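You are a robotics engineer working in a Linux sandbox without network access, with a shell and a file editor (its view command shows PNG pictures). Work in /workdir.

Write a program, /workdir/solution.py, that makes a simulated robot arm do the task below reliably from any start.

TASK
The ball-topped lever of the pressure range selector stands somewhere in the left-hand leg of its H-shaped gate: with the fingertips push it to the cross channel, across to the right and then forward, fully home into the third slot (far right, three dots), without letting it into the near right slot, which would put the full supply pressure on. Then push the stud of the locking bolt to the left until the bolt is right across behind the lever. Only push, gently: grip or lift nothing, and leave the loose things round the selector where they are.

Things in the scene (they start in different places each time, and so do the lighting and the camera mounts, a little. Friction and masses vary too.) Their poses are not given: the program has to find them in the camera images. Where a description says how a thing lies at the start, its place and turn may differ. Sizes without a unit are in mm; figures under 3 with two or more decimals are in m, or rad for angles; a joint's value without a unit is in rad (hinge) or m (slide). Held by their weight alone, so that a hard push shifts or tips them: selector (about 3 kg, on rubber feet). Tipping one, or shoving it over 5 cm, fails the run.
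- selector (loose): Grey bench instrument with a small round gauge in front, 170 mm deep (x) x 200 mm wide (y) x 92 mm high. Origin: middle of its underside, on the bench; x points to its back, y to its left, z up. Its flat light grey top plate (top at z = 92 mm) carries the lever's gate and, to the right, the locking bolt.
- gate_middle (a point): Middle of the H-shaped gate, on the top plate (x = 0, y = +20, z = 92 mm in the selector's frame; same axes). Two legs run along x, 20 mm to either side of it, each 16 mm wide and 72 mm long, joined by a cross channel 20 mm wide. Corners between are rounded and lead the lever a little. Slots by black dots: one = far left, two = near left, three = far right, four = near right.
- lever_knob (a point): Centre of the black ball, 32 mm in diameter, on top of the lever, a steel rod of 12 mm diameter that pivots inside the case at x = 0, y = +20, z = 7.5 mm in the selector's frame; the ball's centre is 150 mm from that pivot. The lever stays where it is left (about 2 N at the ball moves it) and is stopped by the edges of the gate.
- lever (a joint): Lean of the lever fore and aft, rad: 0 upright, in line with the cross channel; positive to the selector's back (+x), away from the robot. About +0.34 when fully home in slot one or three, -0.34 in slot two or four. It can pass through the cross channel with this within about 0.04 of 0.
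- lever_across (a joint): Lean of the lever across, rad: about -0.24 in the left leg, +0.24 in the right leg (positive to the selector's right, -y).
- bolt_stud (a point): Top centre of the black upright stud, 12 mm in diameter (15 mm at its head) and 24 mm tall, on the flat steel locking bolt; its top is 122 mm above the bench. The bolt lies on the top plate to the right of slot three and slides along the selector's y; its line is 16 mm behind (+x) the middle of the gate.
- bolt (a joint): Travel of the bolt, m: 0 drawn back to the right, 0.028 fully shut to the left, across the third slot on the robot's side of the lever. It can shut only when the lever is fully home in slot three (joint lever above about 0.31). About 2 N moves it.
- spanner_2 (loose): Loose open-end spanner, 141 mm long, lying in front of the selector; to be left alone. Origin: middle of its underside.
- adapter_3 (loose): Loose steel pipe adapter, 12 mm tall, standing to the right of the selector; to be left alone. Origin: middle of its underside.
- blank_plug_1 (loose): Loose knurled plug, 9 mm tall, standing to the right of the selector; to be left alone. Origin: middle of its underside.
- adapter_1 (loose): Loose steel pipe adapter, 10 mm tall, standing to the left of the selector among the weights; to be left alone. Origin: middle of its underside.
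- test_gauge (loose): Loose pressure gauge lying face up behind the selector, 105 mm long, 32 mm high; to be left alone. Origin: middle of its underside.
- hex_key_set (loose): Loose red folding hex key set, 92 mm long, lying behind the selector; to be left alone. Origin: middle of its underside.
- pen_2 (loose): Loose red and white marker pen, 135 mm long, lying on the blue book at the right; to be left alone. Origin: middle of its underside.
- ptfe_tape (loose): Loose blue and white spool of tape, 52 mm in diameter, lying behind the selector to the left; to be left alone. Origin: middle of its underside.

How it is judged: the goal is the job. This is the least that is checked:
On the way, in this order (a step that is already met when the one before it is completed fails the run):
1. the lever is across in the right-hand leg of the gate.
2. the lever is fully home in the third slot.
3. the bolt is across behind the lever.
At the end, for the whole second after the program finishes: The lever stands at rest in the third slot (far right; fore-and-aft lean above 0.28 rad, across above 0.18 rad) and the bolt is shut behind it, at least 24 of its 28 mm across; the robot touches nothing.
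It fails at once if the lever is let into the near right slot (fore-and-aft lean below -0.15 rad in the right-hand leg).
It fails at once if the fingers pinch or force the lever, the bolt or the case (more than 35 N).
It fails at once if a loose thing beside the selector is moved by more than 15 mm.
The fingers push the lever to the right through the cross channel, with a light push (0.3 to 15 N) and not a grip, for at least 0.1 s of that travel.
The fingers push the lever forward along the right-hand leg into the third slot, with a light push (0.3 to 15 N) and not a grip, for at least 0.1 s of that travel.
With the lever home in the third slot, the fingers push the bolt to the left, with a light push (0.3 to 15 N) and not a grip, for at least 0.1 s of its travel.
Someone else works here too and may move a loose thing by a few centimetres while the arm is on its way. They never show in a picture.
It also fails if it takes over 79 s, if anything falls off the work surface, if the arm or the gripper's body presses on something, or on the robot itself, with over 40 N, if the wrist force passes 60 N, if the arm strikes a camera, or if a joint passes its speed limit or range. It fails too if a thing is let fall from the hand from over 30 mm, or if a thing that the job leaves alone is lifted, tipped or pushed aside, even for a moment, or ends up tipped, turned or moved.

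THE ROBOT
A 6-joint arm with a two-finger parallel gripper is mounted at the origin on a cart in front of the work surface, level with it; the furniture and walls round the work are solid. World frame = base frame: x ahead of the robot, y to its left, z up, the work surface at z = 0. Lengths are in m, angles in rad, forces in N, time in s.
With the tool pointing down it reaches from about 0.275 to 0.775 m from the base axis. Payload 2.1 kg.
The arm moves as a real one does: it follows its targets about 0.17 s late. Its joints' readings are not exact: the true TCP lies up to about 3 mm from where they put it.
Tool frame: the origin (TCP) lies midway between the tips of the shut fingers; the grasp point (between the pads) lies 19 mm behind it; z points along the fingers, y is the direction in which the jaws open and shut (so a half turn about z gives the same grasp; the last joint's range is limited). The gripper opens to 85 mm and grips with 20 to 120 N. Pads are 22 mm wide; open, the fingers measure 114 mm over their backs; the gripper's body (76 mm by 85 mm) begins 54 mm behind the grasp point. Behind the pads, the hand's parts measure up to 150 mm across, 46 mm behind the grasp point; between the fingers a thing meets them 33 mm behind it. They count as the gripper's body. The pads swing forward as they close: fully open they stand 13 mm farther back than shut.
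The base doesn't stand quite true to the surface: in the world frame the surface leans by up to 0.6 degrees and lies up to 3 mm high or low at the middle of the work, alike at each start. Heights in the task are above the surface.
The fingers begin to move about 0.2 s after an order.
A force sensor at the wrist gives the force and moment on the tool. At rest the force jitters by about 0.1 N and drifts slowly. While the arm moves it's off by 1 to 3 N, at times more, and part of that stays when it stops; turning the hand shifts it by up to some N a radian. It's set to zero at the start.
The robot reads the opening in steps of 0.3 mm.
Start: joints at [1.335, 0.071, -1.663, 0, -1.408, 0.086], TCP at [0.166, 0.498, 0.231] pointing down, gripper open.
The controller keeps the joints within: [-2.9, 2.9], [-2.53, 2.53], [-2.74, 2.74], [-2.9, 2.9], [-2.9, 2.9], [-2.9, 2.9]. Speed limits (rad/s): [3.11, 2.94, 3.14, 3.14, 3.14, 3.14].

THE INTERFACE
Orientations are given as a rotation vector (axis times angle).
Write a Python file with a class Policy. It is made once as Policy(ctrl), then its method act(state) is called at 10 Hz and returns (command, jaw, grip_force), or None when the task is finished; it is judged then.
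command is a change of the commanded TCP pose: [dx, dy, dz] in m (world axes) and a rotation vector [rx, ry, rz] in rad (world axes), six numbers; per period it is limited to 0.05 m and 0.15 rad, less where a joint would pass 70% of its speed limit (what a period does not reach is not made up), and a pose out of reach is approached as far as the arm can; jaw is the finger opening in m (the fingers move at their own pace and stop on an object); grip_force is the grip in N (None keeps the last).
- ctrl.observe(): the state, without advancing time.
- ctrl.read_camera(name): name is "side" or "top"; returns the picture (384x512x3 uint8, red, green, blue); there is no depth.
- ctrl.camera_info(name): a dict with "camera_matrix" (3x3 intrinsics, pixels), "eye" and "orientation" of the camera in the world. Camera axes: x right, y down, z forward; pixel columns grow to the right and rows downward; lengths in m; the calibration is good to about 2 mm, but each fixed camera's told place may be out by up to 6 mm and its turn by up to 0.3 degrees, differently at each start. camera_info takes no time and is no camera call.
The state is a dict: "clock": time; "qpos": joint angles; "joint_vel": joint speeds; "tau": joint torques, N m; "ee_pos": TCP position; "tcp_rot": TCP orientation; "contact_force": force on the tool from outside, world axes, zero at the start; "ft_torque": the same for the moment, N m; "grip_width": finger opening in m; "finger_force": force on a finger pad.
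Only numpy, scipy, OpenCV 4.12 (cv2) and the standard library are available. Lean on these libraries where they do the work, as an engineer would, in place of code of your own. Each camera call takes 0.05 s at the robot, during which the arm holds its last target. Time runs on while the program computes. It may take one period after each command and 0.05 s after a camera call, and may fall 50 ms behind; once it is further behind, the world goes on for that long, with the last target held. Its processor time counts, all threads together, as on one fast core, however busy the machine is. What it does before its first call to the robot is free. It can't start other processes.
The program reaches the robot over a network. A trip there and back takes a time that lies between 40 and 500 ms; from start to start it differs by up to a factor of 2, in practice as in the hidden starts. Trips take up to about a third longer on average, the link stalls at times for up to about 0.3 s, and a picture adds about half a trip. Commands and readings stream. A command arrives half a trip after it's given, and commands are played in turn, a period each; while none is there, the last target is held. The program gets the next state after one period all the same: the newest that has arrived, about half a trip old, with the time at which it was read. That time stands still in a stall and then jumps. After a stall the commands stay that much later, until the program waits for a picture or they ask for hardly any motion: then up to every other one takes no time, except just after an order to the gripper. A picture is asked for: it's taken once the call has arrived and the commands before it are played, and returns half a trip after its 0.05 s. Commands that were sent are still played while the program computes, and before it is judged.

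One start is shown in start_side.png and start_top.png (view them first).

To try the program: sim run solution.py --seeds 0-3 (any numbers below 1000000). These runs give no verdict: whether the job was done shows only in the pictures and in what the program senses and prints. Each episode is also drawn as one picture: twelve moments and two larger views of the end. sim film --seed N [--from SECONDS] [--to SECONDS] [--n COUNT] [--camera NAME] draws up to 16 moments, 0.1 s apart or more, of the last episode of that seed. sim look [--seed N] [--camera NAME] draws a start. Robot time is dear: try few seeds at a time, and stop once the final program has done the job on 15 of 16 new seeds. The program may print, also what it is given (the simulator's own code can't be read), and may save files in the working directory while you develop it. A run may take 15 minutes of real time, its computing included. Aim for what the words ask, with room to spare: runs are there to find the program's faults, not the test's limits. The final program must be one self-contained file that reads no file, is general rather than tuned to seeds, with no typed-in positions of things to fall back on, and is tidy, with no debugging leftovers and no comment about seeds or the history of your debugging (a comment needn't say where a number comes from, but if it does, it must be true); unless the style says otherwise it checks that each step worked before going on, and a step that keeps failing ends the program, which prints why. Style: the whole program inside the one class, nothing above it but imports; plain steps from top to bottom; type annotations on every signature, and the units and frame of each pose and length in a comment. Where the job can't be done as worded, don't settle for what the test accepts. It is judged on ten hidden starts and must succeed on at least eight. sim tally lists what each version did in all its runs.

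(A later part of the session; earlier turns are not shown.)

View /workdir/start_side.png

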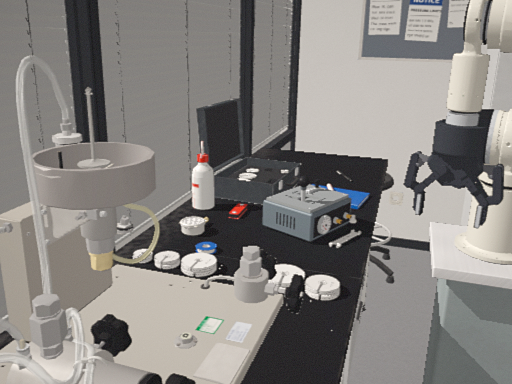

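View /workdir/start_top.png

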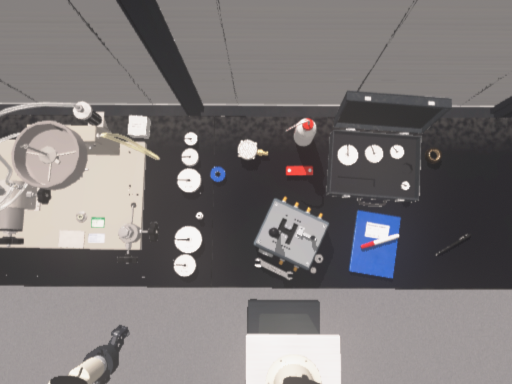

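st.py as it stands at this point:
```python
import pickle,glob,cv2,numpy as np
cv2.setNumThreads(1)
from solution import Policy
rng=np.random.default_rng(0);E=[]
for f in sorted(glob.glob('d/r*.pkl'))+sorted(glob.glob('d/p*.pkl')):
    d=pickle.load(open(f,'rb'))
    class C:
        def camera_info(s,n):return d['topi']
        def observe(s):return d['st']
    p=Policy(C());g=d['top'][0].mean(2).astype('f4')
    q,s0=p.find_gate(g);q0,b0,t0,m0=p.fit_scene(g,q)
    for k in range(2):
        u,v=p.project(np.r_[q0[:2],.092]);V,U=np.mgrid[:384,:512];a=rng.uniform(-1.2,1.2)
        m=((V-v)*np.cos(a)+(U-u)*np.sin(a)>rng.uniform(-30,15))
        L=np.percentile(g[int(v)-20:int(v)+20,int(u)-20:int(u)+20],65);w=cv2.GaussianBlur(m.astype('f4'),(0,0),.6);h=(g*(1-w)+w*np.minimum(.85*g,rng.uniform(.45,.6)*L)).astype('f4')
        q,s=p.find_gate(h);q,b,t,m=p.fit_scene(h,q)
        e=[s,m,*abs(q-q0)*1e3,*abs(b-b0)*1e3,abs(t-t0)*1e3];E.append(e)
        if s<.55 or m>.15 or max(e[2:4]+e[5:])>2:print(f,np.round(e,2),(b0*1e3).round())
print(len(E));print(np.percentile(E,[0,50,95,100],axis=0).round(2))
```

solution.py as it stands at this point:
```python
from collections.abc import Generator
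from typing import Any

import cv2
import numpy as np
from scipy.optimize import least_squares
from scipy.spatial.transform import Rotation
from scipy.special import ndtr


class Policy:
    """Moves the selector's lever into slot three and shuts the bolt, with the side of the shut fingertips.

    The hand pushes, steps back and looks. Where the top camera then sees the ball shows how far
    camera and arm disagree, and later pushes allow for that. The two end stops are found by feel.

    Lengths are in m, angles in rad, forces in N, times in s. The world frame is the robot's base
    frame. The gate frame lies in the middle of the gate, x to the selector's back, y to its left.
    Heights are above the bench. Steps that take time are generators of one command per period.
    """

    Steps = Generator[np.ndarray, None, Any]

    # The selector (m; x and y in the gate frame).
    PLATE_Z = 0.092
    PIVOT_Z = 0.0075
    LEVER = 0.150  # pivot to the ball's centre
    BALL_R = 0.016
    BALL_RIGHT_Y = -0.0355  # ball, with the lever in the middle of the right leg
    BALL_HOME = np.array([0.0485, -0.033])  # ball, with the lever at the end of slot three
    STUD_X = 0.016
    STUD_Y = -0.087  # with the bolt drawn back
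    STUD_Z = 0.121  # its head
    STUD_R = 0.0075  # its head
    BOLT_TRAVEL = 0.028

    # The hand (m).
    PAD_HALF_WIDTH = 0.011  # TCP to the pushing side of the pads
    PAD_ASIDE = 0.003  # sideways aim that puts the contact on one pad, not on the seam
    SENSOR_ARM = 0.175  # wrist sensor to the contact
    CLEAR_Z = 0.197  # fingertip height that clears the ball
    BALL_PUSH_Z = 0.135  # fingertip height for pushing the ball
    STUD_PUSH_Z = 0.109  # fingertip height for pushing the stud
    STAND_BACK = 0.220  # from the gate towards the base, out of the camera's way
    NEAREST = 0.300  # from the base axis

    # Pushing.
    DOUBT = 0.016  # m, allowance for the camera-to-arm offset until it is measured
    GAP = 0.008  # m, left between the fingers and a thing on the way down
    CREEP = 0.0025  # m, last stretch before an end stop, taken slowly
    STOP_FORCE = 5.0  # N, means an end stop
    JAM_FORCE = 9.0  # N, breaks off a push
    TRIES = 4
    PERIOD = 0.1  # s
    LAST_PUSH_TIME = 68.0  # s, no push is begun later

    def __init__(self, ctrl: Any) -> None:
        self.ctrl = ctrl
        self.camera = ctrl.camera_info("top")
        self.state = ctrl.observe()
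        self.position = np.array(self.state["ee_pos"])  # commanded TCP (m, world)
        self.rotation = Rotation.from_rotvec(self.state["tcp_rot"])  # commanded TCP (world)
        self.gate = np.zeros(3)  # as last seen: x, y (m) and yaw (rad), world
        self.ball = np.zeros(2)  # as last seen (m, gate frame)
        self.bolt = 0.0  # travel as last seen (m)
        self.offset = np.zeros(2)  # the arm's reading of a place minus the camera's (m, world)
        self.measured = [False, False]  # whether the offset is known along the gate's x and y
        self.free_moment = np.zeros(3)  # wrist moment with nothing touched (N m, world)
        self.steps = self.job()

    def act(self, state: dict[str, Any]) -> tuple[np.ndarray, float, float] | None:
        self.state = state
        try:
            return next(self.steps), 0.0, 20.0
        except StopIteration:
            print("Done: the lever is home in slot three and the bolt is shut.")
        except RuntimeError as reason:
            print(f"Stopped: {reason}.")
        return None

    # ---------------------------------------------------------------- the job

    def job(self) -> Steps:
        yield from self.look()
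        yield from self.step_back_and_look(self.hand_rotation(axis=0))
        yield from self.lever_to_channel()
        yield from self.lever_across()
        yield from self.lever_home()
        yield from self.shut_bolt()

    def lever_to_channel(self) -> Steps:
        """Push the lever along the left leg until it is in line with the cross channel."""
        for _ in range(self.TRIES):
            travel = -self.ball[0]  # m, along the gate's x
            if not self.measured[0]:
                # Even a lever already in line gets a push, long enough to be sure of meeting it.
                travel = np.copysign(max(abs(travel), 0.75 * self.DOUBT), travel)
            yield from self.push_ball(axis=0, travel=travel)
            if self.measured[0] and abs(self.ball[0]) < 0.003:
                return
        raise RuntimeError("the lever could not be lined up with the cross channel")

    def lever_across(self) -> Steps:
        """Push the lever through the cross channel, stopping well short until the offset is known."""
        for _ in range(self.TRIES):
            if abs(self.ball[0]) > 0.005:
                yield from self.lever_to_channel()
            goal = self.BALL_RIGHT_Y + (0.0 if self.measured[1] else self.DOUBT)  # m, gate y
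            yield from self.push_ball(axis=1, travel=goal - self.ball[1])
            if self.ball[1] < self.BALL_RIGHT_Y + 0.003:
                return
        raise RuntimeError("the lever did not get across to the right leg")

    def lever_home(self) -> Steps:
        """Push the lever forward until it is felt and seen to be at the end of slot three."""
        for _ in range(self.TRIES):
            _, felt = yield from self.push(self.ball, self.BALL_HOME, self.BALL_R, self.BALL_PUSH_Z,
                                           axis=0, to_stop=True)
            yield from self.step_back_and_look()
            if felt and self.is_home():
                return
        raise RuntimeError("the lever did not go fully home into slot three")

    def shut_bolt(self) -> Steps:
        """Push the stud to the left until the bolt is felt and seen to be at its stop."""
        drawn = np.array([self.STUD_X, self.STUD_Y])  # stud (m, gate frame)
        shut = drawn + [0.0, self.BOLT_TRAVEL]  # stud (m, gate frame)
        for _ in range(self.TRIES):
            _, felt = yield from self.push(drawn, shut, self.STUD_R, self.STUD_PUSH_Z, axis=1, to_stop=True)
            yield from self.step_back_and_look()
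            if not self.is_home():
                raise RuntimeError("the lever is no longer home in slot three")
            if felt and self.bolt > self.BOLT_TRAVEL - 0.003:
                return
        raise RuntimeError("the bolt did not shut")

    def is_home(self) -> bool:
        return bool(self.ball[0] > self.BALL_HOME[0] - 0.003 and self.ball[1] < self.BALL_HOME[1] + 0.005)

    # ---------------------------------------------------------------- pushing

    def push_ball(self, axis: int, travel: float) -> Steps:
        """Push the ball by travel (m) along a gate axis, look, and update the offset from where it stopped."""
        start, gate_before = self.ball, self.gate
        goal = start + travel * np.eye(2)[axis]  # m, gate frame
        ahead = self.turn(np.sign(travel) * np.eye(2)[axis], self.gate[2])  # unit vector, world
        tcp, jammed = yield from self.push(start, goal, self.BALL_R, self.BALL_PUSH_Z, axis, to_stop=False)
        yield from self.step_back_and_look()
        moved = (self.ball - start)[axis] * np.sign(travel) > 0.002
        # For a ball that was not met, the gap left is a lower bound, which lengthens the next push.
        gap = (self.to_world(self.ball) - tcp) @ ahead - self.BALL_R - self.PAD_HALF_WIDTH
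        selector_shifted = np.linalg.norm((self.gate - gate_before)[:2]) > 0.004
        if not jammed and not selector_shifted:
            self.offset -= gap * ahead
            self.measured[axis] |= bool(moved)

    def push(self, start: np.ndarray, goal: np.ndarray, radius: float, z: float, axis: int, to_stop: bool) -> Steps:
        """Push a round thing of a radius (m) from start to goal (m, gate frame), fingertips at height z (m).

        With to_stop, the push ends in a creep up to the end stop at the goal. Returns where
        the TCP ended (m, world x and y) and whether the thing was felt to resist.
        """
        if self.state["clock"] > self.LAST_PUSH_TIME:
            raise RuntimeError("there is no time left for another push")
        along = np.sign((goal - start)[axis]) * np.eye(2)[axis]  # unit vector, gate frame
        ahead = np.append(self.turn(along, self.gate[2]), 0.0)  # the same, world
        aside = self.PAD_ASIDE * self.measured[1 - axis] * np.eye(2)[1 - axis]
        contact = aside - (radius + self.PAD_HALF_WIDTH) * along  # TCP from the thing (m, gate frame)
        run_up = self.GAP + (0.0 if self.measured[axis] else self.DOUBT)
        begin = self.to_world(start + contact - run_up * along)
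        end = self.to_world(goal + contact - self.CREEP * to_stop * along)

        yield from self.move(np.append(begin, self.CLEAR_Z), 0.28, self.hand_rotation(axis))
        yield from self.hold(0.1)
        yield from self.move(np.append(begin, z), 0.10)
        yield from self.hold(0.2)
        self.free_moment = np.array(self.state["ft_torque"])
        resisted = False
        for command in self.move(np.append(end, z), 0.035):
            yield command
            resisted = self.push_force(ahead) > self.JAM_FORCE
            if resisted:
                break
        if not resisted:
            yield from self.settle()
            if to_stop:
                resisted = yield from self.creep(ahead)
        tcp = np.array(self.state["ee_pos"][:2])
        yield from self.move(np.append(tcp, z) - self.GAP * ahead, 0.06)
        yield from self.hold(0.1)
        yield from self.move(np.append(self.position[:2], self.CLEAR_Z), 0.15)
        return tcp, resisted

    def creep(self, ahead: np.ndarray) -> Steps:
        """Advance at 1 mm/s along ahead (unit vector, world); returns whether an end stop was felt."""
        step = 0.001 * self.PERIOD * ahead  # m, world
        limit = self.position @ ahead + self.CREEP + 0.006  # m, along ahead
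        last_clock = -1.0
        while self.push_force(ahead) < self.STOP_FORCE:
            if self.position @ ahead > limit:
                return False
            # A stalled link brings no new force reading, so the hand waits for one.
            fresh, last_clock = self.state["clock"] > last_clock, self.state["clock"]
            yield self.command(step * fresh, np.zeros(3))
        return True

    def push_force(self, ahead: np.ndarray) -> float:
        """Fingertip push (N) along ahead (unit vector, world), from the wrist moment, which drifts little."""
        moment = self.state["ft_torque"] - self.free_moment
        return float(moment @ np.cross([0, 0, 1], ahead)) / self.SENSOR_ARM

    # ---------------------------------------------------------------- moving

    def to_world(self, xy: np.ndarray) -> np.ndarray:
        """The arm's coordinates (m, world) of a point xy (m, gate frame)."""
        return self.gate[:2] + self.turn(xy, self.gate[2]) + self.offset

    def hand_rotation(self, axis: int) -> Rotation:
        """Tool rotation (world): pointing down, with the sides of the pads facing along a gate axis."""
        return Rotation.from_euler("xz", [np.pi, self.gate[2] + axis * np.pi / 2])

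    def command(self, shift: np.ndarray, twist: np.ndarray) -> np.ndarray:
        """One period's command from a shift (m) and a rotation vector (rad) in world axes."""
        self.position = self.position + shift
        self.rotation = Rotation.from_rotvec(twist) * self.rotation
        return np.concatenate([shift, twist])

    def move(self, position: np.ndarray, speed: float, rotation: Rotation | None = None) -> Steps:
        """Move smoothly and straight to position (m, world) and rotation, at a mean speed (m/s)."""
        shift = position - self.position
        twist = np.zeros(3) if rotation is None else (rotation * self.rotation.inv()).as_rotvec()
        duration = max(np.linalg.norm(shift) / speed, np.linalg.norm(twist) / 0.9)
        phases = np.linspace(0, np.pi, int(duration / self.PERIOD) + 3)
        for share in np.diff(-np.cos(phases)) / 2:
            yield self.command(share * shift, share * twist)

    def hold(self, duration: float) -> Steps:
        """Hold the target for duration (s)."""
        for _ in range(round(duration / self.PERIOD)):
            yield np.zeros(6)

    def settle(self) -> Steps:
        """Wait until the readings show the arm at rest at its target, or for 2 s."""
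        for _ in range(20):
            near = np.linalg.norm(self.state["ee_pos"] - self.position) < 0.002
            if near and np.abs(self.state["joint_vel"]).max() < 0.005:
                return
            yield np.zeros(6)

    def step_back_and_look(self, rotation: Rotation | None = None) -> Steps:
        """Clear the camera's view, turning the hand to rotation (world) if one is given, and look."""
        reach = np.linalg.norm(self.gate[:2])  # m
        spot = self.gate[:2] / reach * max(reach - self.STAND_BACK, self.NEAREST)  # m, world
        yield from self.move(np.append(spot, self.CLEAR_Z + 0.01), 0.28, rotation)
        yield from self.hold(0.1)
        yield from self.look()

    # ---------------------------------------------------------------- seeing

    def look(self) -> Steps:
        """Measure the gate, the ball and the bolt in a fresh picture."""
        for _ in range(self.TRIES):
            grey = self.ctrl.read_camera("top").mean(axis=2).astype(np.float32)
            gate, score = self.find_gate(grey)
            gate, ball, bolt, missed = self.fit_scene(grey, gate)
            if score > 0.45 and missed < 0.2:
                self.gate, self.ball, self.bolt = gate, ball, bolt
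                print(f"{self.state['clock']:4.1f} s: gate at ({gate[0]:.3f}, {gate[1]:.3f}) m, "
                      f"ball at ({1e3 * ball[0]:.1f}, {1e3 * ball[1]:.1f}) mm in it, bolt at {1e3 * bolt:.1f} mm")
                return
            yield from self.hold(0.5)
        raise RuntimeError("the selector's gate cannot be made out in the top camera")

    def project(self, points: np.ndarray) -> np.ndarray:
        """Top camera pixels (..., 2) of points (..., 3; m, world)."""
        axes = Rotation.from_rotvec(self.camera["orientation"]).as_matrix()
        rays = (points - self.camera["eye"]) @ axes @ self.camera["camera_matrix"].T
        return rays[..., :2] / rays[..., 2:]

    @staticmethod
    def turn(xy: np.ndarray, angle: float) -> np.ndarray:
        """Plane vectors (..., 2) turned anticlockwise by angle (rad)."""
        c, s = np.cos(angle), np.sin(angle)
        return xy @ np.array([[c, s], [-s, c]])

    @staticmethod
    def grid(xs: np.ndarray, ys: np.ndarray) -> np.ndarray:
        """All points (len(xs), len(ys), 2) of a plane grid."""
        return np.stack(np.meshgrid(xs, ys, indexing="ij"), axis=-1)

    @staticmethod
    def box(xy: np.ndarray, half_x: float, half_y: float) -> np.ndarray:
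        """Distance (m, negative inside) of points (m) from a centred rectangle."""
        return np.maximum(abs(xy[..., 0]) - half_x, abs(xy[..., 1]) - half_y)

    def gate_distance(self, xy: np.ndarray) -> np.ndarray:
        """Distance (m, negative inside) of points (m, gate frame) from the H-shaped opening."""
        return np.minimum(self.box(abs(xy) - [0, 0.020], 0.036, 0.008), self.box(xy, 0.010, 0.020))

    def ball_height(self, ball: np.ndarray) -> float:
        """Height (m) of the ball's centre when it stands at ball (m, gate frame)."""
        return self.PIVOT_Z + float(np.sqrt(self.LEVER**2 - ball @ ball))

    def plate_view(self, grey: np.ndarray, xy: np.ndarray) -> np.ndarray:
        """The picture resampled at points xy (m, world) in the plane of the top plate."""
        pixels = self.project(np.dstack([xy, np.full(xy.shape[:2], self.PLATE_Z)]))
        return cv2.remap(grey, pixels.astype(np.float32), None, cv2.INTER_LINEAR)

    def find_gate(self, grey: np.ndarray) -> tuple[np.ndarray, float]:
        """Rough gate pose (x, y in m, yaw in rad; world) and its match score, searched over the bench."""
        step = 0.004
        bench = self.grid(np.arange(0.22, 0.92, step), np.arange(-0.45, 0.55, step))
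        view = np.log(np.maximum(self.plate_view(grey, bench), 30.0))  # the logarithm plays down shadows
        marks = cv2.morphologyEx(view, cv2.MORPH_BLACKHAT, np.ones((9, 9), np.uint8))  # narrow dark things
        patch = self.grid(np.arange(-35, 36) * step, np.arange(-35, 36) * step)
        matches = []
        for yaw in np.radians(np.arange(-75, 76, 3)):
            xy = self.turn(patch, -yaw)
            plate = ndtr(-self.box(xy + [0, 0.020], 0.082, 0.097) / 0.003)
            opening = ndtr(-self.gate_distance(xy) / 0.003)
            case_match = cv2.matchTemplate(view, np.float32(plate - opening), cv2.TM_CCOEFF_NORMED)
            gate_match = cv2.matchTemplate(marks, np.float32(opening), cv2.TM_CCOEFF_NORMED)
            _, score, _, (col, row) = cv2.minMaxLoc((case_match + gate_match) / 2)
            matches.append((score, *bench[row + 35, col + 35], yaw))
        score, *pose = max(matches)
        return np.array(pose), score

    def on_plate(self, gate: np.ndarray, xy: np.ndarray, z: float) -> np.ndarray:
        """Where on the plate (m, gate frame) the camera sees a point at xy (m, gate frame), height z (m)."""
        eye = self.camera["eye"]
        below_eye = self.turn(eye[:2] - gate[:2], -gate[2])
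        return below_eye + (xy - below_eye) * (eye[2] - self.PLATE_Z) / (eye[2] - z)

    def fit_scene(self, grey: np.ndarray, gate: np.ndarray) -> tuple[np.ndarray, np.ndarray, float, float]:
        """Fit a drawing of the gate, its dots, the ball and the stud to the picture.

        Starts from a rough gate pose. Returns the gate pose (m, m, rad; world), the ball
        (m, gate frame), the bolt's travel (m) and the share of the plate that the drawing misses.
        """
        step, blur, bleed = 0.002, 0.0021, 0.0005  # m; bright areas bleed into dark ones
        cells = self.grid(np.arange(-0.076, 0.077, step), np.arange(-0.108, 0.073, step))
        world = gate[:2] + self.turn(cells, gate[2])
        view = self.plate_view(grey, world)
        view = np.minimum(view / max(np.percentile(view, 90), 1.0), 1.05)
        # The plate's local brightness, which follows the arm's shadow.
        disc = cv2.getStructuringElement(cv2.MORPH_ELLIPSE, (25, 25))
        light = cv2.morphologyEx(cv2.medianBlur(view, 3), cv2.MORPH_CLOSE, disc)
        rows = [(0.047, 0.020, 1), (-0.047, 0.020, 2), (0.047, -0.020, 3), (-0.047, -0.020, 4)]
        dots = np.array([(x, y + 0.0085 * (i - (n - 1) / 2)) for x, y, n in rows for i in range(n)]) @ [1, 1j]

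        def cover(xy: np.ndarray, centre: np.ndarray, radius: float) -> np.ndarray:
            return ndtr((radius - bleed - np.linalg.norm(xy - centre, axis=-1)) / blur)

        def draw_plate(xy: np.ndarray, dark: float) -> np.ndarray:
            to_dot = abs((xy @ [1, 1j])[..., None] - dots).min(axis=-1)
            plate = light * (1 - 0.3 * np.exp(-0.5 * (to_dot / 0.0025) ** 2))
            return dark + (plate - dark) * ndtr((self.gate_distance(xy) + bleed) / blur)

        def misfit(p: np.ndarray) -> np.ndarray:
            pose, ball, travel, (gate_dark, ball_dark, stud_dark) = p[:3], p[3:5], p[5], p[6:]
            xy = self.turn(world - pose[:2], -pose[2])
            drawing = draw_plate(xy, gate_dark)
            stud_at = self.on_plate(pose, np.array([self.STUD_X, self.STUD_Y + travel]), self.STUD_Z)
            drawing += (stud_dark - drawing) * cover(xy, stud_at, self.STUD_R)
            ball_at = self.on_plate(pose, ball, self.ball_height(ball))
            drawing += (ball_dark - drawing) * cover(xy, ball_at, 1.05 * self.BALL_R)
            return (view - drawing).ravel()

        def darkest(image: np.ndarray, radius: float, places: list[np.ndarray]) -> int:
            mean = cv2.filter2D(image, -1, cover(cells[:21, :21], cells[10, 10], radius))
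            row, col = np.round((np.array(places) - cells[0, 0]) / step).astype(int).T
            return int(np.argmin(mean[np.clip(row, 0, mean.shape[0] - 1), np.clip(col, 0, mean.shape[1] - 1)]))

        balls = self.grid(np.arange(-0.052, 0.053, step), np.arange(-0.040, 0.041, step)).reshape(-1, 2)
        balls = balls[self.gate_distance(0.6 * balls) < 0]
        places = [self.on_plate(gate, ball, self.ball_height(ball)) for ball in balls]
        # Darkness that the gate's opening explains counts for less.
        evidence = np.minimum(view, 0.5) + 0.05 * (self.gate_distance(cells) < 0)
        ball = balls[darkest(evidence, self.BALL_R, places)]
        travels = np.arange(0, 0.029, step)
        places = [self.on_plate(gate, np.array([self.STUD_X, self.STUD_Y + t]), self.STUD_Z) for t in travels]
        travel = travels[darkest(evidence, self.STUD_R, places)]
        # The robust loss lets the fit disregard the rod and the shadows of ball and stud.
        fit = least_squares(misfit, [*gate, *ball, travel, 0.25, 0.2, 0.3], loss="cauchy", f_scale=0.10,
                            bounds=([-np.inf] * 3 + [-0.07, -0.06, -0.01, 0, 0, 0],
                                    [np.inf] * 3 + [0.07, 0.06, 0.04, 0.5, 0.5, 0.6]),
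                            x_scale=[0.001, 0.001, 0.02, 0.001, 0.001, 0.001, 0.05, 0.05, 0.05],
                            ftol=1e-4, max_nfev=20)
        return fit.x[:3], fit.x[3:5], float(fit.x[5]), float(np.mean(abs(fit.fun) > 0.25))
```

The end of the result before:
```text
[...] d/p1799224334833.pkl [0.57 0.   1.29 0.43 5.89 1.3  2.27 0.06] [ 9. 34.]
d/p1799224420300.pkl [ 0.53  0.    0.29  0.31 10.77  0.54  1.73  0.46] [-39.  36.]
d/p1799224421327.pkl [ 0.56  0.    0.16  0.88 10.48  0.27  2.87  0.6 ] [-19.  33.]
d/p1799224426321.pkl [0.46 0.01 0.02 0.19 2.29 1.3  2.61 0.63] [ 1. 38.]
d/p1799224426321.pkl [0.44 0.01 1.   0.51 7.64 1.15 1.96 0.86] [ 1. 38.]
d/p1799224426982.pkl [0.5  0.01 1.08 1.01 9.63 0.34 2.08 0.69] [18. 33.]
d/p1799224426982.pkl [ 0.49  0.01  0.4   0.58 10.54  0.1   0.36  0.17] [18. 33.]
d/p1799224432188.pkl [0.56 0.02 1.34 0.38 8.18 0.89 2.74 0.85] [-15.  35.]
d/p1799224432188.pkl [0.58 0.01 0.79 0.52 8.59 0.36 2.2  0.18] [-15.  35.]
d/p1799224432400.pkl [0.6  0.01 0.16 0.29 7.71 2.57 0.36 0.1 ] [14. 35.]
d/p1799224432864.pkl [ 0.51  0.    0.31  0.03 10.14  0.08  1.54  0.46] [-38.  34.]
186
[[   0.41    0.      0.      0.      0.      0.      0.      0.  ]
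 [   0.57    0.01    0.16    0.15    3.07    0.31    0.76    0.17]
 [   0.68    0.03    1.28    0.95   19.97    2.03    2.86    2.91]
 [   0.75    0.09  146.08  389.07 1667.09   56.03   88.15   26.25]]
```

```bash
cd /workdir; python - <<'E'
s=open('solution.py').read()
def r(a,b):
    global s
    assert a in s,a
    s=s.replace(a,b)
r('''and its match score, searched over the bench."""
        step = 0.004
        bench = self.grid(np.arange(0.22, 0.92, step), np.arange(-0.45, 0.55, step))
''','''and its match score.

        The first search covers the bench within reach, later ones 0.1 m round the last sighting.
        """
        step = 0.004  # m
        low, high = (0.22, -0.45), (0.92, 0.55)  # corners of the view (m, world)
        if self.gate.any():
            low, high = self.gate[:2] - 0.24, self.gate[:2] + 0.24
        bench = self.grid(np.arange(low[0], high[0], step), np.arange(low[1], high[1], step))
''')
r("score > 0.45","score > 0.35")
r("LAST_PUSH_TIME = 68.0","LAST_PUSH_TIME = 62.0")
r("np.arange(-35, 36) * step)\n","np.arange(-35, 36) * step)  # m, world axes\n")
r("np.arange(-0.108, 0.073, step))\n        world = gate[:2] + self.turn(cells, gate[2])\n","np.arange(-0.108, 0.073, step))  # m, gate frame\n        world = gate[:2] + self.turn(cells, gate[2])  # m, world\n")
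r("        rows = [(0.047","        # The rows of dots: middle x, y (m, gate frame) and number.\n        rows = [(0.047")
r("        balls = self.grid(","        # First guesses: the darkest of the places (m, gate frame) that ball and stud can reach.\n        balls = self.grid(")
r("        begin = self.to_world(start + contact - run_up * along)\n        end = self.to_world(goal + contact - self.CREEP * to_stop * along)\n","        begin = self.to_world(start + contact - run_up * along)  # TCP (m, world)\n        end = self.to_world(goal + contact - self.CREEP * to_stop * along)  # TCP (m, world)\n")
r("        # For a ball that was not met, the gap left is a lower bound, which lengthens the next push.\n","        # The pads ended on the ball, so any gap (m) here is the offset's error. If they\n        # fell short of the ball it is only part of the error, and the next push goes further.\n")
open('solution.py','w').write(s)
t=open('st.py').read()
t=t.replace("    for k in range(2)","    p.gate=q0\n    for k in range(2)").replace("if s<.55 or m>.15 or max(e[2:4]+e[5:])>2","if s<.38 or m>.15 or max(e[2:4]+e[5:7])>3.5")
open('st.py','w').write(t)
E
OMP_NUM_THREADS=1 python -c "import numpy as np;np.set_printoptions(suppress=True);exec(open('st.py').read())"; cat solution.py; sim run solution.py --seeds 100-107
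```

```text
d/r872546239_2.pkl [0.43 0.   0.47 0.53 8.26 0.85 3.81 0.31] [-10.  39.]
d/r872546239_7.pkl [   0.36    0.13   90.48    7.08 1504.75    0.1    61.19   29.99] [ 49. -35.]
d/r931463245_7.pkl [ 0.47  0.05  2.54  2.53 11.12  5.08  1.81 16.62] [ 49. -34.]
186
[[   0.36    0.      0.      0.      0.12    0.      0.      0.  ]
 [   0.57    0.01    0.18    0.16    3.23    0.31    0.8     0.17]
 [   0.68    0.03    0.97    0.86   18.04    1.65    2.77    2.54]
 [   0.75    0.13   90.48    7.08 1504.75    5.08   61.19   29.99]]
from collections.abc import Generator
from typing import Any

import cv2
import numpy as np
from scipy.optimize import least_squares
from scipy.spatial.transform import Rotation
from scipy.special import ndtr


class Policy:
    """Moves the selector's lever into slot three and shuts the bolt, with the side of the shut fingertips.

    The hand pushes, steps back and looks. Where the top camera then sees the ball shows how far
    camera and arm disagree, and later pushes allow for that. The two end stops are found by feel.

    Lengths are in m, angles in rad, forces in N, times in s. The world frame is the robot's base
    frame. The gate frame lies in the middle of the gate, x to the selector's back, y to its left.
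    Heights are above the bench. Steps that take time are generators of one command per period.
    """

    Steps = Generator[np.ndarray, None, Any]

    # The selector (m; x and y in the gate frame).
    PLATE_Z = 0.092
    PIVOT_Z = 0.0075
    LEVER = 0.150  # pivot to the ball's centre
    BALL_R = 0.016
    BALL_RIGHT_Y = -0.0355  # ball, with the lever in the middle of the right leg
    BALL_HOME = np.array([0.0485, -0.033])  # ball, with the lever at the end of slot three
    STUD_X = 0.016
    STUD_Y = -0.087  # with the bolt drawn back
    STUD_Z = 0.121  # its head
    STUD_R = 0.0075  # its head
    BOLT_TRAVEL = 0.028

    # The hand (m).
    PAD_HALF_WIDTH = 0.011  # TCP to the pushing side of the pads
    PAD_ASIDE = 0.003  # sideways aim that puts the contact on one pad, not on the seam
    SENSOR_ARM = 0.175  # wrist sensor to the contact
    CLEAR_Z = 0.197  # fingertip height that clears the ball
    BALL_PUSH_Z = 0.135  # fingertip height for pushing the ball
    STUD_PUSH_Z = 0.109  # fingertip height for pushing the stud
    STAND_BACK = 0.220  # from the gate towards the base, out of the camera's way
    NEAREST = 0.300  # from the base axis

    # Pushing.
    DOUBT = 0.016  # m, allowance for the camera-to-arm offset until it is measured
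    GAP = 0.008  # m, left between the fingers and a thing on the way down
    CREEP = 0.0025  # m, last stretch before an end stop, taken slowly
    STOP_FORCE = 5.0  # N, means an end stop
    JAM_FORCE = 9.0  # N, breaks off a push
    TRIES = 4
    PERIOD = 0.1  # s
    LAST_PUSH_TIME = 62.0  # s, no push is begun later

    def __init__(self, ctrl: Any) -> None:
        self.ctrl = ctrl
        self.camera = ctrl.camera_info("top")
        self.state = ctrl.observe()
        self.position = np.array(self.state["ee_pos"])  # commanded TCP (m, world)
        self.rotation = Rotation.from_rotvec(self.state["tcp_rot"])  # commanded TCP (world)
        self.gate = np.zeros(3)  # as last seen: x, y (m) and yaw (rad), world
        self.ball = np.zeros(2)  # as last seen (m, gate frame)
        self.bolt = 0.0  # travel as last seen (m)
        self.offset = np.zeros(2)  # the arm's reading of a place minus the camera's (m, world)
        self.measured = [False, False]  # whether the offset is known along the gate's x and y
        self.free_moment = np.zeros(3)  # wrist moment with nothing touched (N m, world)
        self.steps = self.job()

    def act(self, state: dict[str, Any]) -> tuple[np.ndarray, float, float] | None:
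        self.state = state
        try:
            return next(self.steps), 0.0, 20.0
        except StopIteration:
            print("Done: the lever is home in slot three and the bolt is shut.")
        except RuntimeError as reason:
            print(f"Stopped: {reason}.")
        return None

    # ---------------------------------------------------------------- the job

    def job(self) -> Steps:
        yield from self.look()
        yield from self.step_back_and_look(self.hand_rotation(axis=0))
        yield from self.lever_to_channel()
        yield from self.lever_across()
        yield from self.lever_home()
        yield from self.shut_bolt()

    def lever_to_channel(self) -> Steps:
        """Push the lever along the left leg until it is in line with the cross channel."""
        for _ in range(self.TRIES):
            travel = -self.ball[0]  # m, along the gate's x
            if not self.measured[0]:
                # Even a lever already in line gets a push, long enough to be sure of meeting it.
                travel = np.copysign(max(abs(travel), 0.75 * self.DOUBT), travel)
            yield from self.push_ball(axis=0, travel=travel)
            if self.measured[0] and abs(self.ball[0]) < 0.003:
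                return
        raise RuntimeError("the lever could not be lined up with the cross channel")

    def lever_across(self) -> Steps:
        """Push the lever through the cross channel, stopping well short until the offset is known."""
        for _ in range(self.TRIES):
            if abs(self.ball[0]) > 0.005:
                yield from self.lever_to_channel()
            goal = self.BALL_RIGHT_Y + (0.0 if self.measured[1] else self.DOUBT)  # m, gate y
            yield from self.push_ball(axis=1, travel=goal - self.ball[1])
            if self.ball[1] < self.BALL_RIGHT_Y + 0.003:
                return
        raise RuntimeError("the lever did not get across to the right leg")

    def lever_home(self) -> Steps:
        """Push the lever forward until it is felt and seen to be at the end of slot three."""
        for _ in range(self.TRIES):
            _, felt = yield from self.push(self.ball, self.BALL_HOME, self.BALL_R, self.BALL_PUSH_Z,
                                           axis=0, to_stop=True)
            yield from self.step_back_and_look()
            if felt and self.is_home():
                return
        raise RuntimeError("the lever did not go fully home into slot three")

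    def shut_bolt(self) -> Steps:
        """Push the stud to the left until the bolt is felt and seen to be at its stop."""
        drawn = np.array([self.STUD_X, self.STUD_Y])  # stud (m, gate frame)
        shut = drawn + [0.0, self.BOLT_TRAVEL]  # stud (m, gate frame)
        for _ in range(self.TRIES):
            _, felt = yield from self.push(drawn, shut, self.STUD_R, self.STUD_PUSH_Z, axis=1, to_stop=True)
            yield from self.step_back_and_look()
            if not self.is_home():
                raise RuntimeError("the lever is no longer home in slot three")
            if felt and self.bolt > self.BOLT_TRAVEL - 0.003:
                return
        raise RuntimeError("the bolt did not shut")

    def is_home(self) -> bool:
        return bool(self.ball[0] > self.BALL_HOME[0] - 0.003 and self.ball[1] < self.BALL_HOME[1] + 0.005)

    # ---------------------------------------------------------------- pushing

    def push_ball(self, axis: int, travel: float) -> Steps:
        """Push the ball by travel (m) along a gate axis, look, and update the offset from where it stopped."""
        start, gate_before = self.ball, self.gate
        goal = start + travel * np.eye(2)[axis]  # m, gate frame
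        ahead = self.turn(np.sign(travel) * np.eye(2)[axis], self.gate[2])  # unit vector, world
        tcp, jammed = yield from self.push(start, goal, self.BALL_R, self.BALL_PUSH_Z, axis, to_stop=False)
        yield from self.step_back_and_look()
        moved = (self.ball - start)[axis] * np.sign(travel) > 0.002
        # The pads ended on the ball, so any gap (m) here is the offset's error. If they
        # fell short of the ball it is only part of the error, and the next push goes further.
        gap = (self.to_world(self.ball) - tcp) @ ahead - self.BALL_R - self.PAD_HALF_WIDTH
        selector_shifted = np.linalg.norm((self.gate - gate_before)[:2]) > 0.004
        if not jammed and not selector_shifted:
            self.offset -= gap * ahead
            self.measured[axis] |= bool(moved)

    def push(self, start: np.ndarray, goal: np.ndarray, radius: float, z: float, axis: int, to_stop: bool) -> Steps:
        """Push a round thing of a radius (m) from start to goal (m, gate frame), fingertips at height z (m).

        With to_stop, the push ends in a creep up to the end stop at the goal. Returns where
        the TCP ended (m, world x and y) and whether the thing was felt to resist.
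        """
        if self.state["clock"] > self.LAST_PUSH_TIME:
            raise RuntimeError("there is no time left for another push")
        along = np.sign((goal - start)[axis]) * np.eye(2)[axis]  # unit vector, gate frame
        ahead = np.append(self.turn(along, self.gate[2]), 0.0)  # the same, world
        aside = self.PAD_ASIDE * self.measured[1 - axis] * np.eye(2)[1 - axis]
        contact = aside - (radius + self.PAD_HALF_WIDTH) * along  # TCP from the thing (m, gate frame)
        run_up = self.GAP + (0.0 if self.measured[axis] else self.DOUBT)
        begin = self.to_world(start + contact - run_up * along)  # TCP (m, world)
        end = self.to_world(goal + contact - self.CREEP * to_stop * along)  # TCP (m, world)

        yield from self.move(np.append(begin, self.CLEAR_Z), 0.28, self.hand_rotation(axis))
        yield from self.hold(0.1)
        yield from self.move(np.append(begin, z), 0.10)
        yield from self.hold(0.2)
        self.free_moment = np.array(self.state["ft_torque"])
        resisted = False
        for command in self.move(np.append(end, z), 0.035):
            yield command
            resisted = self.push_force(ahead) > self.JAM_FORCE
            if resisted:
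                break
        if not resisted:
            yield from self.settle()
            if to_stop:
                resisted = yield from self.creep(ahead)
        tcp = np.array(self.state["ee_pos"][:2])
        yield from self.move(np.append(tcp, z) - self.GAP * ahead, 0.06)
        yield from self.hold(0.1)
        yield from self.move(np.append(self.position[:2], self.CLEAR_Z), 0.15)
        return tcp, resisted

    def creep(self, ahead: np.ndarray) -> Steps:
        """Advance at 1 mm/s along ahead (unit vector, world); returns whether an end stop was felt."""
        step = 0.001 * self.PERIOD * ahead  # m, world
        limit = self.position @ ahead + self.CREEP + 0.006  # m, along ahead
        last_clock = -1.0
        while self.push_force(ahead) < self.STOP_FORCE:
            if self.position @ ahead > limit:
                return False
            # A stalled link brings no new force reading, so the hand waits for one.
            fresh, last_clock = self.state["clock"] > last_clock, self.state["clock"]
            yield self.command(step * fresh, np.zeros(3))
        return True

    def push_force(self, ahead: np.ndarray) -> float:
        """Fingertip push (N) along ahead (unit vector, world), from the wrist moment, which drifts little."""
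        moment = self.state["ft_torque"] - self.free_moment
        return float(moment @ np.cross([0, 0, 1], ahead)) / self.SENSOR_ARM

    # ---------------------------------------------------------------- moving

    def to_world(self, xy: np.ndarray) -> np.ndarray:
        """The arm's coordinates (m, world) of a point xy (m, gate frame)."""
        return self.gate[:2] + self.turn(xy, self.gate[2]) + self.offset

    def hand_rotation(self, axis: int) -> Rotation:
        """Tool rotation (world): pointing down, with the sides of the pads facing along a gate axis."""
        return Rotation.from_euler("xz", [np.pi, self.gate[2] + axis * np.pi / 2])

    def command(self, shift: np.ndarray, twist: np.ndarray) -> np.ndarray:
        """One period's command from a shift (m) and a rotation vector (rad) in world axes."""
        self.position = self.position + shift
        self.rotation = Rotation.from_rotvec(twist) * self.rotation
        return np.concatenate([shift, twist])

    def move(self, position: np.ndarray, speed: float, rotation: Rotation | None = None) -> Steps:
        """Move smoothly and straight to position (m, world) and rotation, at a mean speed (m/s)."""
        shift = position - self.position
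        twist = np.zeros(3) if rotation is None else (rotation * self.rotation.inv()).as_rotvec()
        duration = max(np.linalg.norm(shift) / speed, np.linalg.norm(twist) / 0.9)
        phases = np.linspace(0, np.pi, int(duration / self.PERIOD) + 3)
        for share in np.diff(-np.cos(phases)) / 2:
            yield self.command(share * shift, share * twist)

    def hold(self, duration: float) -> Steps:
        """Hold the target for duration (s)."""
        for _ in range(round(duration / self.PERIOD)):
            yield np.zeros(6)

    def settle(self) -> Steps:
        """Wait until the readings show the arm at rest at its target, or for 2 s."""
        for _ in range(20):
            near = np.linalg.norm(self.state["ee_pos"] - self.position) < 0.002
            if near and np.abs(self.state["joint_vel"]).max() < 0.005:
                return
            yield np.zeros(6)

    def step_back_and_look(self, rotation: Rotation | None = None) -> Steps:
        """Clear the camera's view, turning the hand to rotation (world) if one is given, and look."""
        reach = np.linalg.norm(self.gate[:2])  # m
        spot = self.gate[:2] / reach * max(reach - self.STAND_BACK, self.NEAREST)  # m, world
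        yield from self.move(np.append(spot, self.CLEAR_Z + 0.01), 0.28, rotation)
        yield from self.hold(0.1)
        yield from self.look()

    # ---------------------------------------------------------------- seeing

    def look(self) -> Steps:
        """Measure the gate, the ball and the bolt in a fresh picture."""
        for _ in range(self.TRIES):
            grey = self.ctrl.read_camera("top").mean(axis=2).astype(np.float32)
            gate, score = self.find_gate(grey)
            gate, ball, bolt, missed = self.fit_scene(grey, gate)
            if score > 0.35 and missed < 0.2:
                self.gate, self.ball, self.bolt = gate, ball, bolt
                print(f"{self.state['clock']:4.1f} s: gate at ({gate[0]:.3f}, {gate[1]:.3f}) m, "
                      f"ball at ({1e3 * ball[0]:.1f}, {1e3 * ball[1]:.1f}) mm in it, bolt at {1e3 * bolt:.1f} mm")
                return
            yield from self.hold(0.5)
        raise RuntimeError("the selector's gate cannot be made out in the top camera")

    def project(self, points: np.ndarray) -> np.ndarray:
        """Top camera pixels (..., 2) of points (..., 3; m, world)."""
        axes = Rotation.from_rotvec(self.camera["orientation"]).as_matrix()
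        rays = (points - self.camera["eye"]) @ axes @ self.camera["camera_matrix"].T
        return rays[..., :2] / rays[..., 2:]
< truncated lines 288-296 >
...-> np.ndarray:
        """All points (len(xs), len(ys), 2) of a plane grid."""
        return np.stack(np.meshgrid(xs, ys, indexing="ij"), axis=-1)

    @staticmethod
    def box(xy: np.ndarray, half_x: float, half_y: float) -> np.ndarray:
        """Distance (m, negative inside) of points (m) from a centred rectangle."""
        return np.maximum(abs(xy[..., 0]) - half_x, abs(xy[..., 1]) - half_y)

    def gate_distance(self, xy: np.ndarray) -> np.ndarray:
        """Distance (m, negative inside) of points (m, gate frame) from the H-shaped opening."""
        return np.minimum(self.box(abs(xy) - [0, 0.020], 0.036, 0.008), self.box(xy, 0.010, 0.020))

    def ball_height(self, ball: np.ndarray) -> float:
        """Height (m) of the ball's centre when it stands at ball (m, gate frame)."""
        return self.PIVOT_Z + float(np.sqrt(self.LEVER**2 - ball @ ball))

    def plate_view(self, grey: np.ndarray, xy: np.ndarray) -> np.ndarray:
        """The picture resampled at points xy (m, world) in the plane of the top plate."""
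        pixels = self.project(np.dstack([xy, np.full(xy.shape[:2], self.PLATE_Z)]))
        return cv2.remap(grey, pixels.astype(np.float32), None, cv2.INTER_LINEAR)

    def find_gate(self, grey: np.ndarray) -> tuple[np.ndarray, float]:
        """Rough gate pose (x, y in m, yaw in rad; world) and its match score.

        The first search covers the bench within reach, later ones 0.1 m round the last sighting.
        """
        step = 0.004  # m
        low, high = (0.22, -0.45), (0.92, 0.55)  # corners of the view (m, world)
        if self.gate.any():
            low, high = self.gate[:2] - 0.24, self.gate[:2] + 0.24
        bench = self.grid(np.arange(low[0], high[0], step), np.arange(low[1], high[1], step))
        view = np.log(np.maximum(self.plate_view(grey, bench), 30.0))  # the logarithm plays down shadows
        marks = cv2.morphologyEx(view, cv2.MORPH_BLACKHAT, np.ones((9, 9), np.uint8))  # narrow dark things
        patch = self.grid(np.arange(-35, 36) * step, np.arange(-35, 36) * step)  # m, world axes
        matches = []
        for yaw in np.radians(np.arange(-75, 76, 3)):
            xy = self.turn(patch, -yaw)
            plate = ndtr(-self.box(xy + [0, 0.020], 0.082, 0.097) / 0.003)
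            opening = ndtr(-self.gate_distance(xy) / 0.003)
            case_match = cv2.matchTemplate(view, np.float32(plate - opening), cv2.TM_CCOEFF_NORMED)
            gate_match = cv2.matchTemplate(marks, np.float32(opening), cv2.TM_CCOEFF_NORMED)
            _, score, _, (col, row) = cv2.minMaxLoc((case_match + gate_match) / 2)
            matches.append((score, *bench[row + 35, col + 35], yaw))
        score, *pose = max(matches)
        return np.array(pose), score

    def on_plate(self, gate: np.ndarray, xy: np.ndarray, z: float) -> np.ndarray:
        """Where on the plate (m, gate frame) the camera sees a point at xy (m, gate frame), height z (m)."""
        eye = self.camera["eye"]
        below_eye = self.turn(eye[:2] - gate[:2], -gate[2])
        return below_eye + (xy - below_eye) * (eye[2] - self.PLATE_Z) / (eye[2] - z)

    def fit_scene(self, grey: np.ndarray, gate: np.ndarray) -> tuple[np.ndarray, np.ndarray, float, float]:
        """Fit a drawing of the gate, its dots, the ball and the stud to the picture.

        Starts from a rough gate pose. Returns the gate pose (m, m, rad; world), the ball
        (m, gate frame), the bolt's travel (m) and the share of the plate that the drawing misses.
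        """
        step, blur, bleed = 0.002, 0.0021, 0.0005  # m; bright areas bleed into dark ones
        cells = self.grid(np.arange(-0.076, 0.077, step), np.arange(-0.108, 0.073, step))  # m, gate frame
        world = gate[:2] + self.turn(cells, gate[2])  # m, world
        view = self.plate_view(grey, world)
        view = np.minimum(view / max(np.percentile(view, 90), 1.0), 1.05)
        # The plate's local brightness, which follows the arm's shadow.
        disc = cv2.getStructuringElement(cv2.MORPH_ELLIPSE, (25, 25))
        light = cv2.morphologyEx(cv2.medianBlur(view, 3), cv2.MORPH_CLOSE, disc)
        # The rows of dots: middle x, y (m, gate frame) and number.
        rows = [(0.047, 0.020, 1), (-0.047, 0.020, 2), (0.047, -0.020, 3), (-0.047, -0.020, 4)]
        dots = np.array([(x, y + 0.0085 * (i - (n - 1) / 2)) for x, y, n in rows for i in range(n)]) @ [1, 1j]

        def cover(xy: np.ndarray, centre: np.ndarray, radius: float) -> np.ndarray:
            return ndtr((radius - bleed - np.linalg.norm(xy - centre, axis=-1)) / blur)

        def draw_plate(xy: np.ndarray, dark: float) -> np.ndarray:
            to_dot = abs((xy @ [1, 1j])[..., None] - dots).min(axis=-1)
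            plate = light * (1 - 0.3 * np.exp(-0.5 * (to_dot / 0.0025) ** 2))
            return dark + (plate - dark) * ndtr((self.gate_distance(xy) + bleed) / blur)

        def misfit(p: np.ndarray) -> np.ndarray:
            pose, ball, travel, (gate_dark, ball_dark, stud_dark) = p[:3], p[3:5], p[5], p[6:]
            xy = self.turn(world - pose[:2], -pose[2])
            drawing = draw_plate(xy, gate_dark)
            stud_at = self.on_plate(pose, np.array([self.STUD_X, self.STUD_Y + travel]), self.STUD_Z)
            drawing += (stud_dark - drawing) * cover(xy, stud_at, self.STUD_R)
            ball_at = self.on_plate(pose, ball, self.ball_height(ball))
            drawing += (ball_dark - drawing) * cover(xy, ball_at, 1.05 * self.BALL_R)
            return (view - drawing).ravel()

        def darkest(image: np.ndarray, radius: float, places: list[np.ndarray]) -> int:
            mean = cv2.filter2D(image, -1, cover(cells[:21, :21], cells[10, 10], radius))
            row, col = np.round((np.array(places) - cells[0, 0]) / step).astype(int).T
            return int(np.argmin(mean[np.clip(row, 0, mean.shape[0] - 1), np.clip(col, 0, mean.shape[1] - 1)]))

        # First guesses: the darkest of the places (m, gate frame) that ball and stud can reach.
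        balls = self.grid(np.arange(-0.052, 0.053, step), np.arange(-0.040, 0.041, step)).reshape(-1, 2)
        balls = balls[self.gate_distance(0.6 * balls) < 0]
        places = [self.on_plate(gate, ball, self.ball_height(ball)) for ball in balls]
        # Darkness that the gate's opening explains counts for less.
        evidence = np.minimum(view, 0.5) + 0.05 * (self.gate_distance(cells) < 0)
        ball = balls[darkest(evidence, self.BALL_R, places)]
        travels = np.arange(0, 0.029, step)
        places = [self.on_plate(gate, np.array([self.STUD_X, self.STUD_Y + t]), self.STUD_Z) for t in travels]
        travel = travels[darkest(evidence, self.STUD_R, places)]
        # The robust loss lets the fit disregard the rod and the shadows of ball and stud.
        fit = least_squares(misfit, [*gate, *ball, travel, 0.25, 0.2, 0.3], loss="cauchy", f_scale=0.10,
                            bounds=([-np.inf] * 3 + [-0.07, -0.06, -0.01, 0, 0, 0],
                                    [np.inf] * 3 + [0.07, 0.06, 0.04, 0.5, 0.5, 0.6]),
                            x_scale=[0.001, 0.001, 0.02, 0.001, 0.001, 0.001, 0.05, 0.05, 0.05],
                            ftol=1e-4, max_nfev=20)
        return fit.x[:3], fit.x[3:5], float(fit.x[5]), float(np.mean(abs(fit.fun) > 0.25))
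seed 100: ran (53.41 s, 1.21 s of it while the program computed)
  peaks (forces smoothed over 0.04 s; joint_speed as a share of its limit): {'wrist_N': 6.66, 'joint_speed': 0.44}
  printed:
     0.0 s: gate at (0.615, 0.075) m, ball at (41.5, 34.5) mm in it, bolt at 3.4 mm
     2.5 s: gate at (0.615, 0.075) m, ball at (41.6, 34.6) mm in it, bolt at 3.4 mm
     9.8 s: gate at (0.615, 0.075) m, ball at (5.3, 34.5) mm in it, bolt at 3.3 mm
    15.5 s: gate at (0.615, 0.075) m, ball at (0.4, 34.4) mm in it, bolt at 3.3 mm
    23.5 s: gate at (0.615, 0.075) m, ball at (-1.7, -30.5) mm in it, bolt at 3.3 mm
    28.9 s: gate at (0.615, 0.075) m, ball at (-0.9, -34.8) mm in it, bolt at 3.3 mm
    41.9 s: gate at (0.615, 0.075) m, ball at (48.9, -32.9) mm in it, bolt at 3.4 mm
    51.8 s: gate at (0.615, 0.075) m, ball at (48.8, -32.9) mm in it, bolt at 28.2 mm
    Done: the lever is home in slot three and the bolt is shut.
seed 101: ran (47.43 s, 0.86 s of it while the program computed)
  peaks (forces smoothed over 0.04 s; joint_speed as a share of its limit): {'wrist_N': 6.37, 'joint_speed': 0.45}
  printed:
     0.0 s: gate at (0.618, 0.125) m, ball at (-19.6, 35.0) mm in it, bolt at 5.6 mm
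     2.2 s: gate at (0.618, 0.125) m, ball at (-19.5, 35.2) mm in it, bolt at 5.6 mm
     8.2 s: gate at (0.618, 0.125) m, ball at (0.7, 35.3) mm in it, bolt at 5.6 mm
    16.3 s: gate at (0.618, 0.125) m, ball at (1.2, -20.2) mm in it, bolt at 5.6 mm
    22.0 s: gate at (0.618, 0.125) m, ball at (1.3, -34.8) mm in it, bolt at 5.6 mm
    33.3 s: gate at (0.618, 0.125) m, ball at (48.5, -35.0) mm in it, bolt at 5.5 mm
    45.8 s: gate at (0.618, 0.125) m, ball at (48.6, -34.9) mm in it, bolt at 29.5 mm
    Done: the lever is home in slot three and the bolt is shut.
seed 102: ran (50.41 s, 1.09 s of it while the program computed)
  peaks (forces smoothed over 0.04 s; joint_speed as a share of its limit): {'wrist_N': 6.58, 'joint_speed': 0.46}
  printed:
     0.0 s: gate at (0.477, 0.160) m, ball at (15.9, 34.4) mm in it, bolt at 3.2 mm
     2.0 s: gate at (0.477, 0.160) m, ball at (15.9, 34.4) mm in it, bolt at 3.2 mm
     8.3 s: gate at (0.477, 0.159) m, ball at (7.0, 34.4) mm in it, bolt at 3.3 mm
    14.2 s: gate at (0.477, 0.159) m, ball at (0.2, 34.7) mm in it, bolt at 3.3 mm
    22.2 s: gate at (0.477, 0.159) m, ball at (1.0, -18.4) mm in it, bolt at 3.3 mm
    27.9 s: gate at (0.477, 0.159) m, ball at (-2.9, -36.5) mm in it, bolt at 3.3 mm
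    39.5 s: gate at (0.477, 0.159) m, ball at (48.4, -34.1) mm in it, bolt at 3.4 mm
    48.5 s: gate at (0.477, 0.159) m, ball at (48.4, -34.2) mm in it, bolt at 28.7 mm
    Done: the lever is home in slot three and the bolt is shut.
seed 103: ran (52.71 s, 1.12 s of it while the program computed)
  peaks (forces smoothed over 0.04 s; joint_speed as a share of its limit): {'wrist_N': 6.67, 'joint_speed': 0.46}
  printed:
     0.0 s: gate at (0.503, 0.084) m, ball at (31.3, 34.6) mm in it, bolt at 1.4 mm
     2.1 s: gate at (0.503, 0.084) m, ball at (31.3, 34.7) mm in it, bolt at 1.4 mm
     9.2 s: gate at (0.502, 0.084) m, ball at (4.9, 34.7) mm in it, bolt at 1.3 mm
    14.6 s: gate at (0.502, 0.084) m, ball at (0.5, 34.4) mm in it, bolt at 1.3 mm
    22.9 s: gate at (0.503, 0.084) m, ball at (0.6, -11.8) mm in it, bolt at 1.5 mm
    28.6 s: gate at (0.503, 0.084) m, ball at (-0.6, -35.1) mm in it, bolt at 1.5 mm
    41.5 s: gate at (0.503, 0.084) m, ball at (48.5, -33.5) mm in it, bolt at 1.5 mm
    51.0 s: gate at (0.503, 0.084) m, ball at (48.5, -33.5) mm in it, bolt at 28.6 mm
    Done: the lever is home in slot three and the bolt is shut.
seed 104: ran (51.78 s, 0.95 s of it while the program computed)
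  peaks (forces smoothed over 0.04 s; joint_speed as a share of its limit): {'wrist_N': 7.0, 'joint_speed': 0.45}
  printed:
     0.0 s: gate at (0.560, 0.054) m, ball at (-12.3, 34.3) mm in it, bolt at 4.3 mm
     2.5 s: gate at (0.560, 0.054) m, ball at (-12.2, 34.4) mm in it, bolt at 4.2 mm
     8.3 s: gate at (0.560, 0.054) m, ball at (-5.8, 33.9) mm in it, bolt at 4.2 mm
    13.6 s: gate at (0.560, 0.054) m, ball at (-0.5, 33.8) mm in it, bolt at 4.2 mm
    21.6 s: gate at (0.560, 0.054) m, ball at (-0.8, -22.5) mm in it, bolt at 4.4 mm
    27.3 s: gate at (0.560, 0.054) m, ball at (-0.3, -34.6) mm in it, bolt at 4.4 mm
    38.2 s: gate at (0.560, 0.054) m, ball at (48.5, -34.4) mm in it, bolt at 4.4 mm
    50.1 s: gate at (0.560, 0.054) m, ball at (48.6, -34.4) mm in it, bolt at 29.5 mm
    Done: the lever is home in slot three and the bolt is shut.
seed 105: ran (51.76 s, 0.97 s of it while the program computed)
  peaks (forces smoothed over 0.04 s; joint_speed as a share of its limit): {'wrist_N': 6.48, 'joint_speed': 0.45}
  printed:
     0.0 s: gate at (0.559, 0.193) m, ball at (-10.2, 34.2) mm in it, bolt at 4.0 mm
     2.0 s: gate at (0.559, 0.193) m, ball at (-10.2, 34.3) mm in it, bolt at 4.0 mm
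     7.7 s: gate at (0.559, 0.193) m, ball at (9.6, 34.8) mm in it, bolt at 4.0 mm
    13.6 s: gate at (0.559, 0.193) m, ball at (0.1, 34.5) mm in it, bolt at 4.0 mm
    21.6 s: gate at (0.559, 0.193) m, ball at (0.4, -13.6) mm in it, bolt at 4.1 mm
    27.5 s: gate at (0.559, 0.193) m, ball at (-0.9, -35.5) mm in it, bolt at 4.1 mm
    39.4 s: gate at (0.559, 0.193) m, ball at (47.7, -34.4) mm in it, bolt at 4.1 mm
    50.1 s: gate at (0.559, 0.193) m, ball at (47.7, -34.4) mm in it, bolt at 28.7 mm
    Done: the lever is home in slot three and the bolt is shut.
seed 106: ran (48.83 s, 0.77 s of it while the program computed)
  peaks (forces smoothed over 0.04 s; joint_speed as a share of its limit): {'wrist_N': 6.32, 'joint_speed': 0.45}
  printed:
     0.0 s: gate at (0.608, 0.079) m, ball at (41.0, 34.5) mm in it, bolt at 2.4 mm
     2.2 s: gate at (0.608, 0.079) m, ball at (41.0, 34.7) mm in it, bolt at 2.1 mm
     9.6 s: gate at (0.607, 0.079) m, ball at (-2.1, 35.2) mm in it, bolt at 2.3 mm
    17.6 s: gate at (0.607, 0.079) m, ball at (-2.0, -24.0) mm in it, bolt at 2.2 mm
    23.2 s: gate at (0.607, 0.079) m, ball at (-1.9, -35.3) mm in it, bolt at 2.0 mm
    35.7 s: gate at (0.607, 0.079) m, ball at (49.6, -34.7) mm in it, bolt at 2.2 mm
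    47.2 s: gate at (0.607, 0.079) m, ball at (49.4, -34.9) mm in it, bolt at 28.9 mm
    Done: the lever is home in slot three and the bolt is shut.
seed 107: ran (53.88 s, 1.12 s of it while the program computed)
  peaks (forces smoothed over 0.04 s; joint_speed as a share of its limit): {'wrist_N': 6.51, 'joint_speed': 0.45}
  printed:
     0.0 s: gate at (0.556, 0.038) m, ball at (-1.5, 35.1) mm in it, bolt at 2.6 mm
     2.4 s: gate at (0.556, 0.038) m, ball at (-1.5, 35.2) mm in it, bolt at 2.6 mm
     8.3 s: gate at (0.556, 0.038) m, ball at (11.0, 35.3) mm in it, bolt at 2.5 mm
    14.1 s: gate at (0.556, 0.038) m, ball at (0.3, 35.4) mm in it, bolt at 2.6 mm
    22.3 s: gate at (0.556, 0.038) m, ball at (-0.5, -24.4) mm in it, bolt at 2.6 mm
    27.8 s: gate at (0.556, 0.038) m, ball at (-0.6, -35.0) mm in it, bolt at 2.6 mm
    39.8 s: gate at (0.556, 0.038) m, ball at (48.5, -35.2) mm in it, bolt at 2.7 mm
    52.2 s: gate at (0.556, 0.038) m, ball at (48.4, -35.2) mm in it, bolt at 29.7 mm
    Done: the lever is home in slot three and the bolt is shut.
seed 100 drawn, picture: /workdir/pics/film_37_100.png
seed 101 drawn, picture: /workdir/pics/film_37_101.png
seed 102 drawn, picture: /workdir/pics/film_37_102.png
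seed 103 drawn, picture: /workdir/pics/film_37_103.png
seed 104 drawn, picture: /workdir/pics/film_37_104.png
seed 105 drawn, picture: /workdir/pics/film_37_105.png
seed 106 drawn, picture: /workdir/pics/film_37_106.png
seed 107 drawn, picture: /workdir/pics/film_37_107.png
8 run
```

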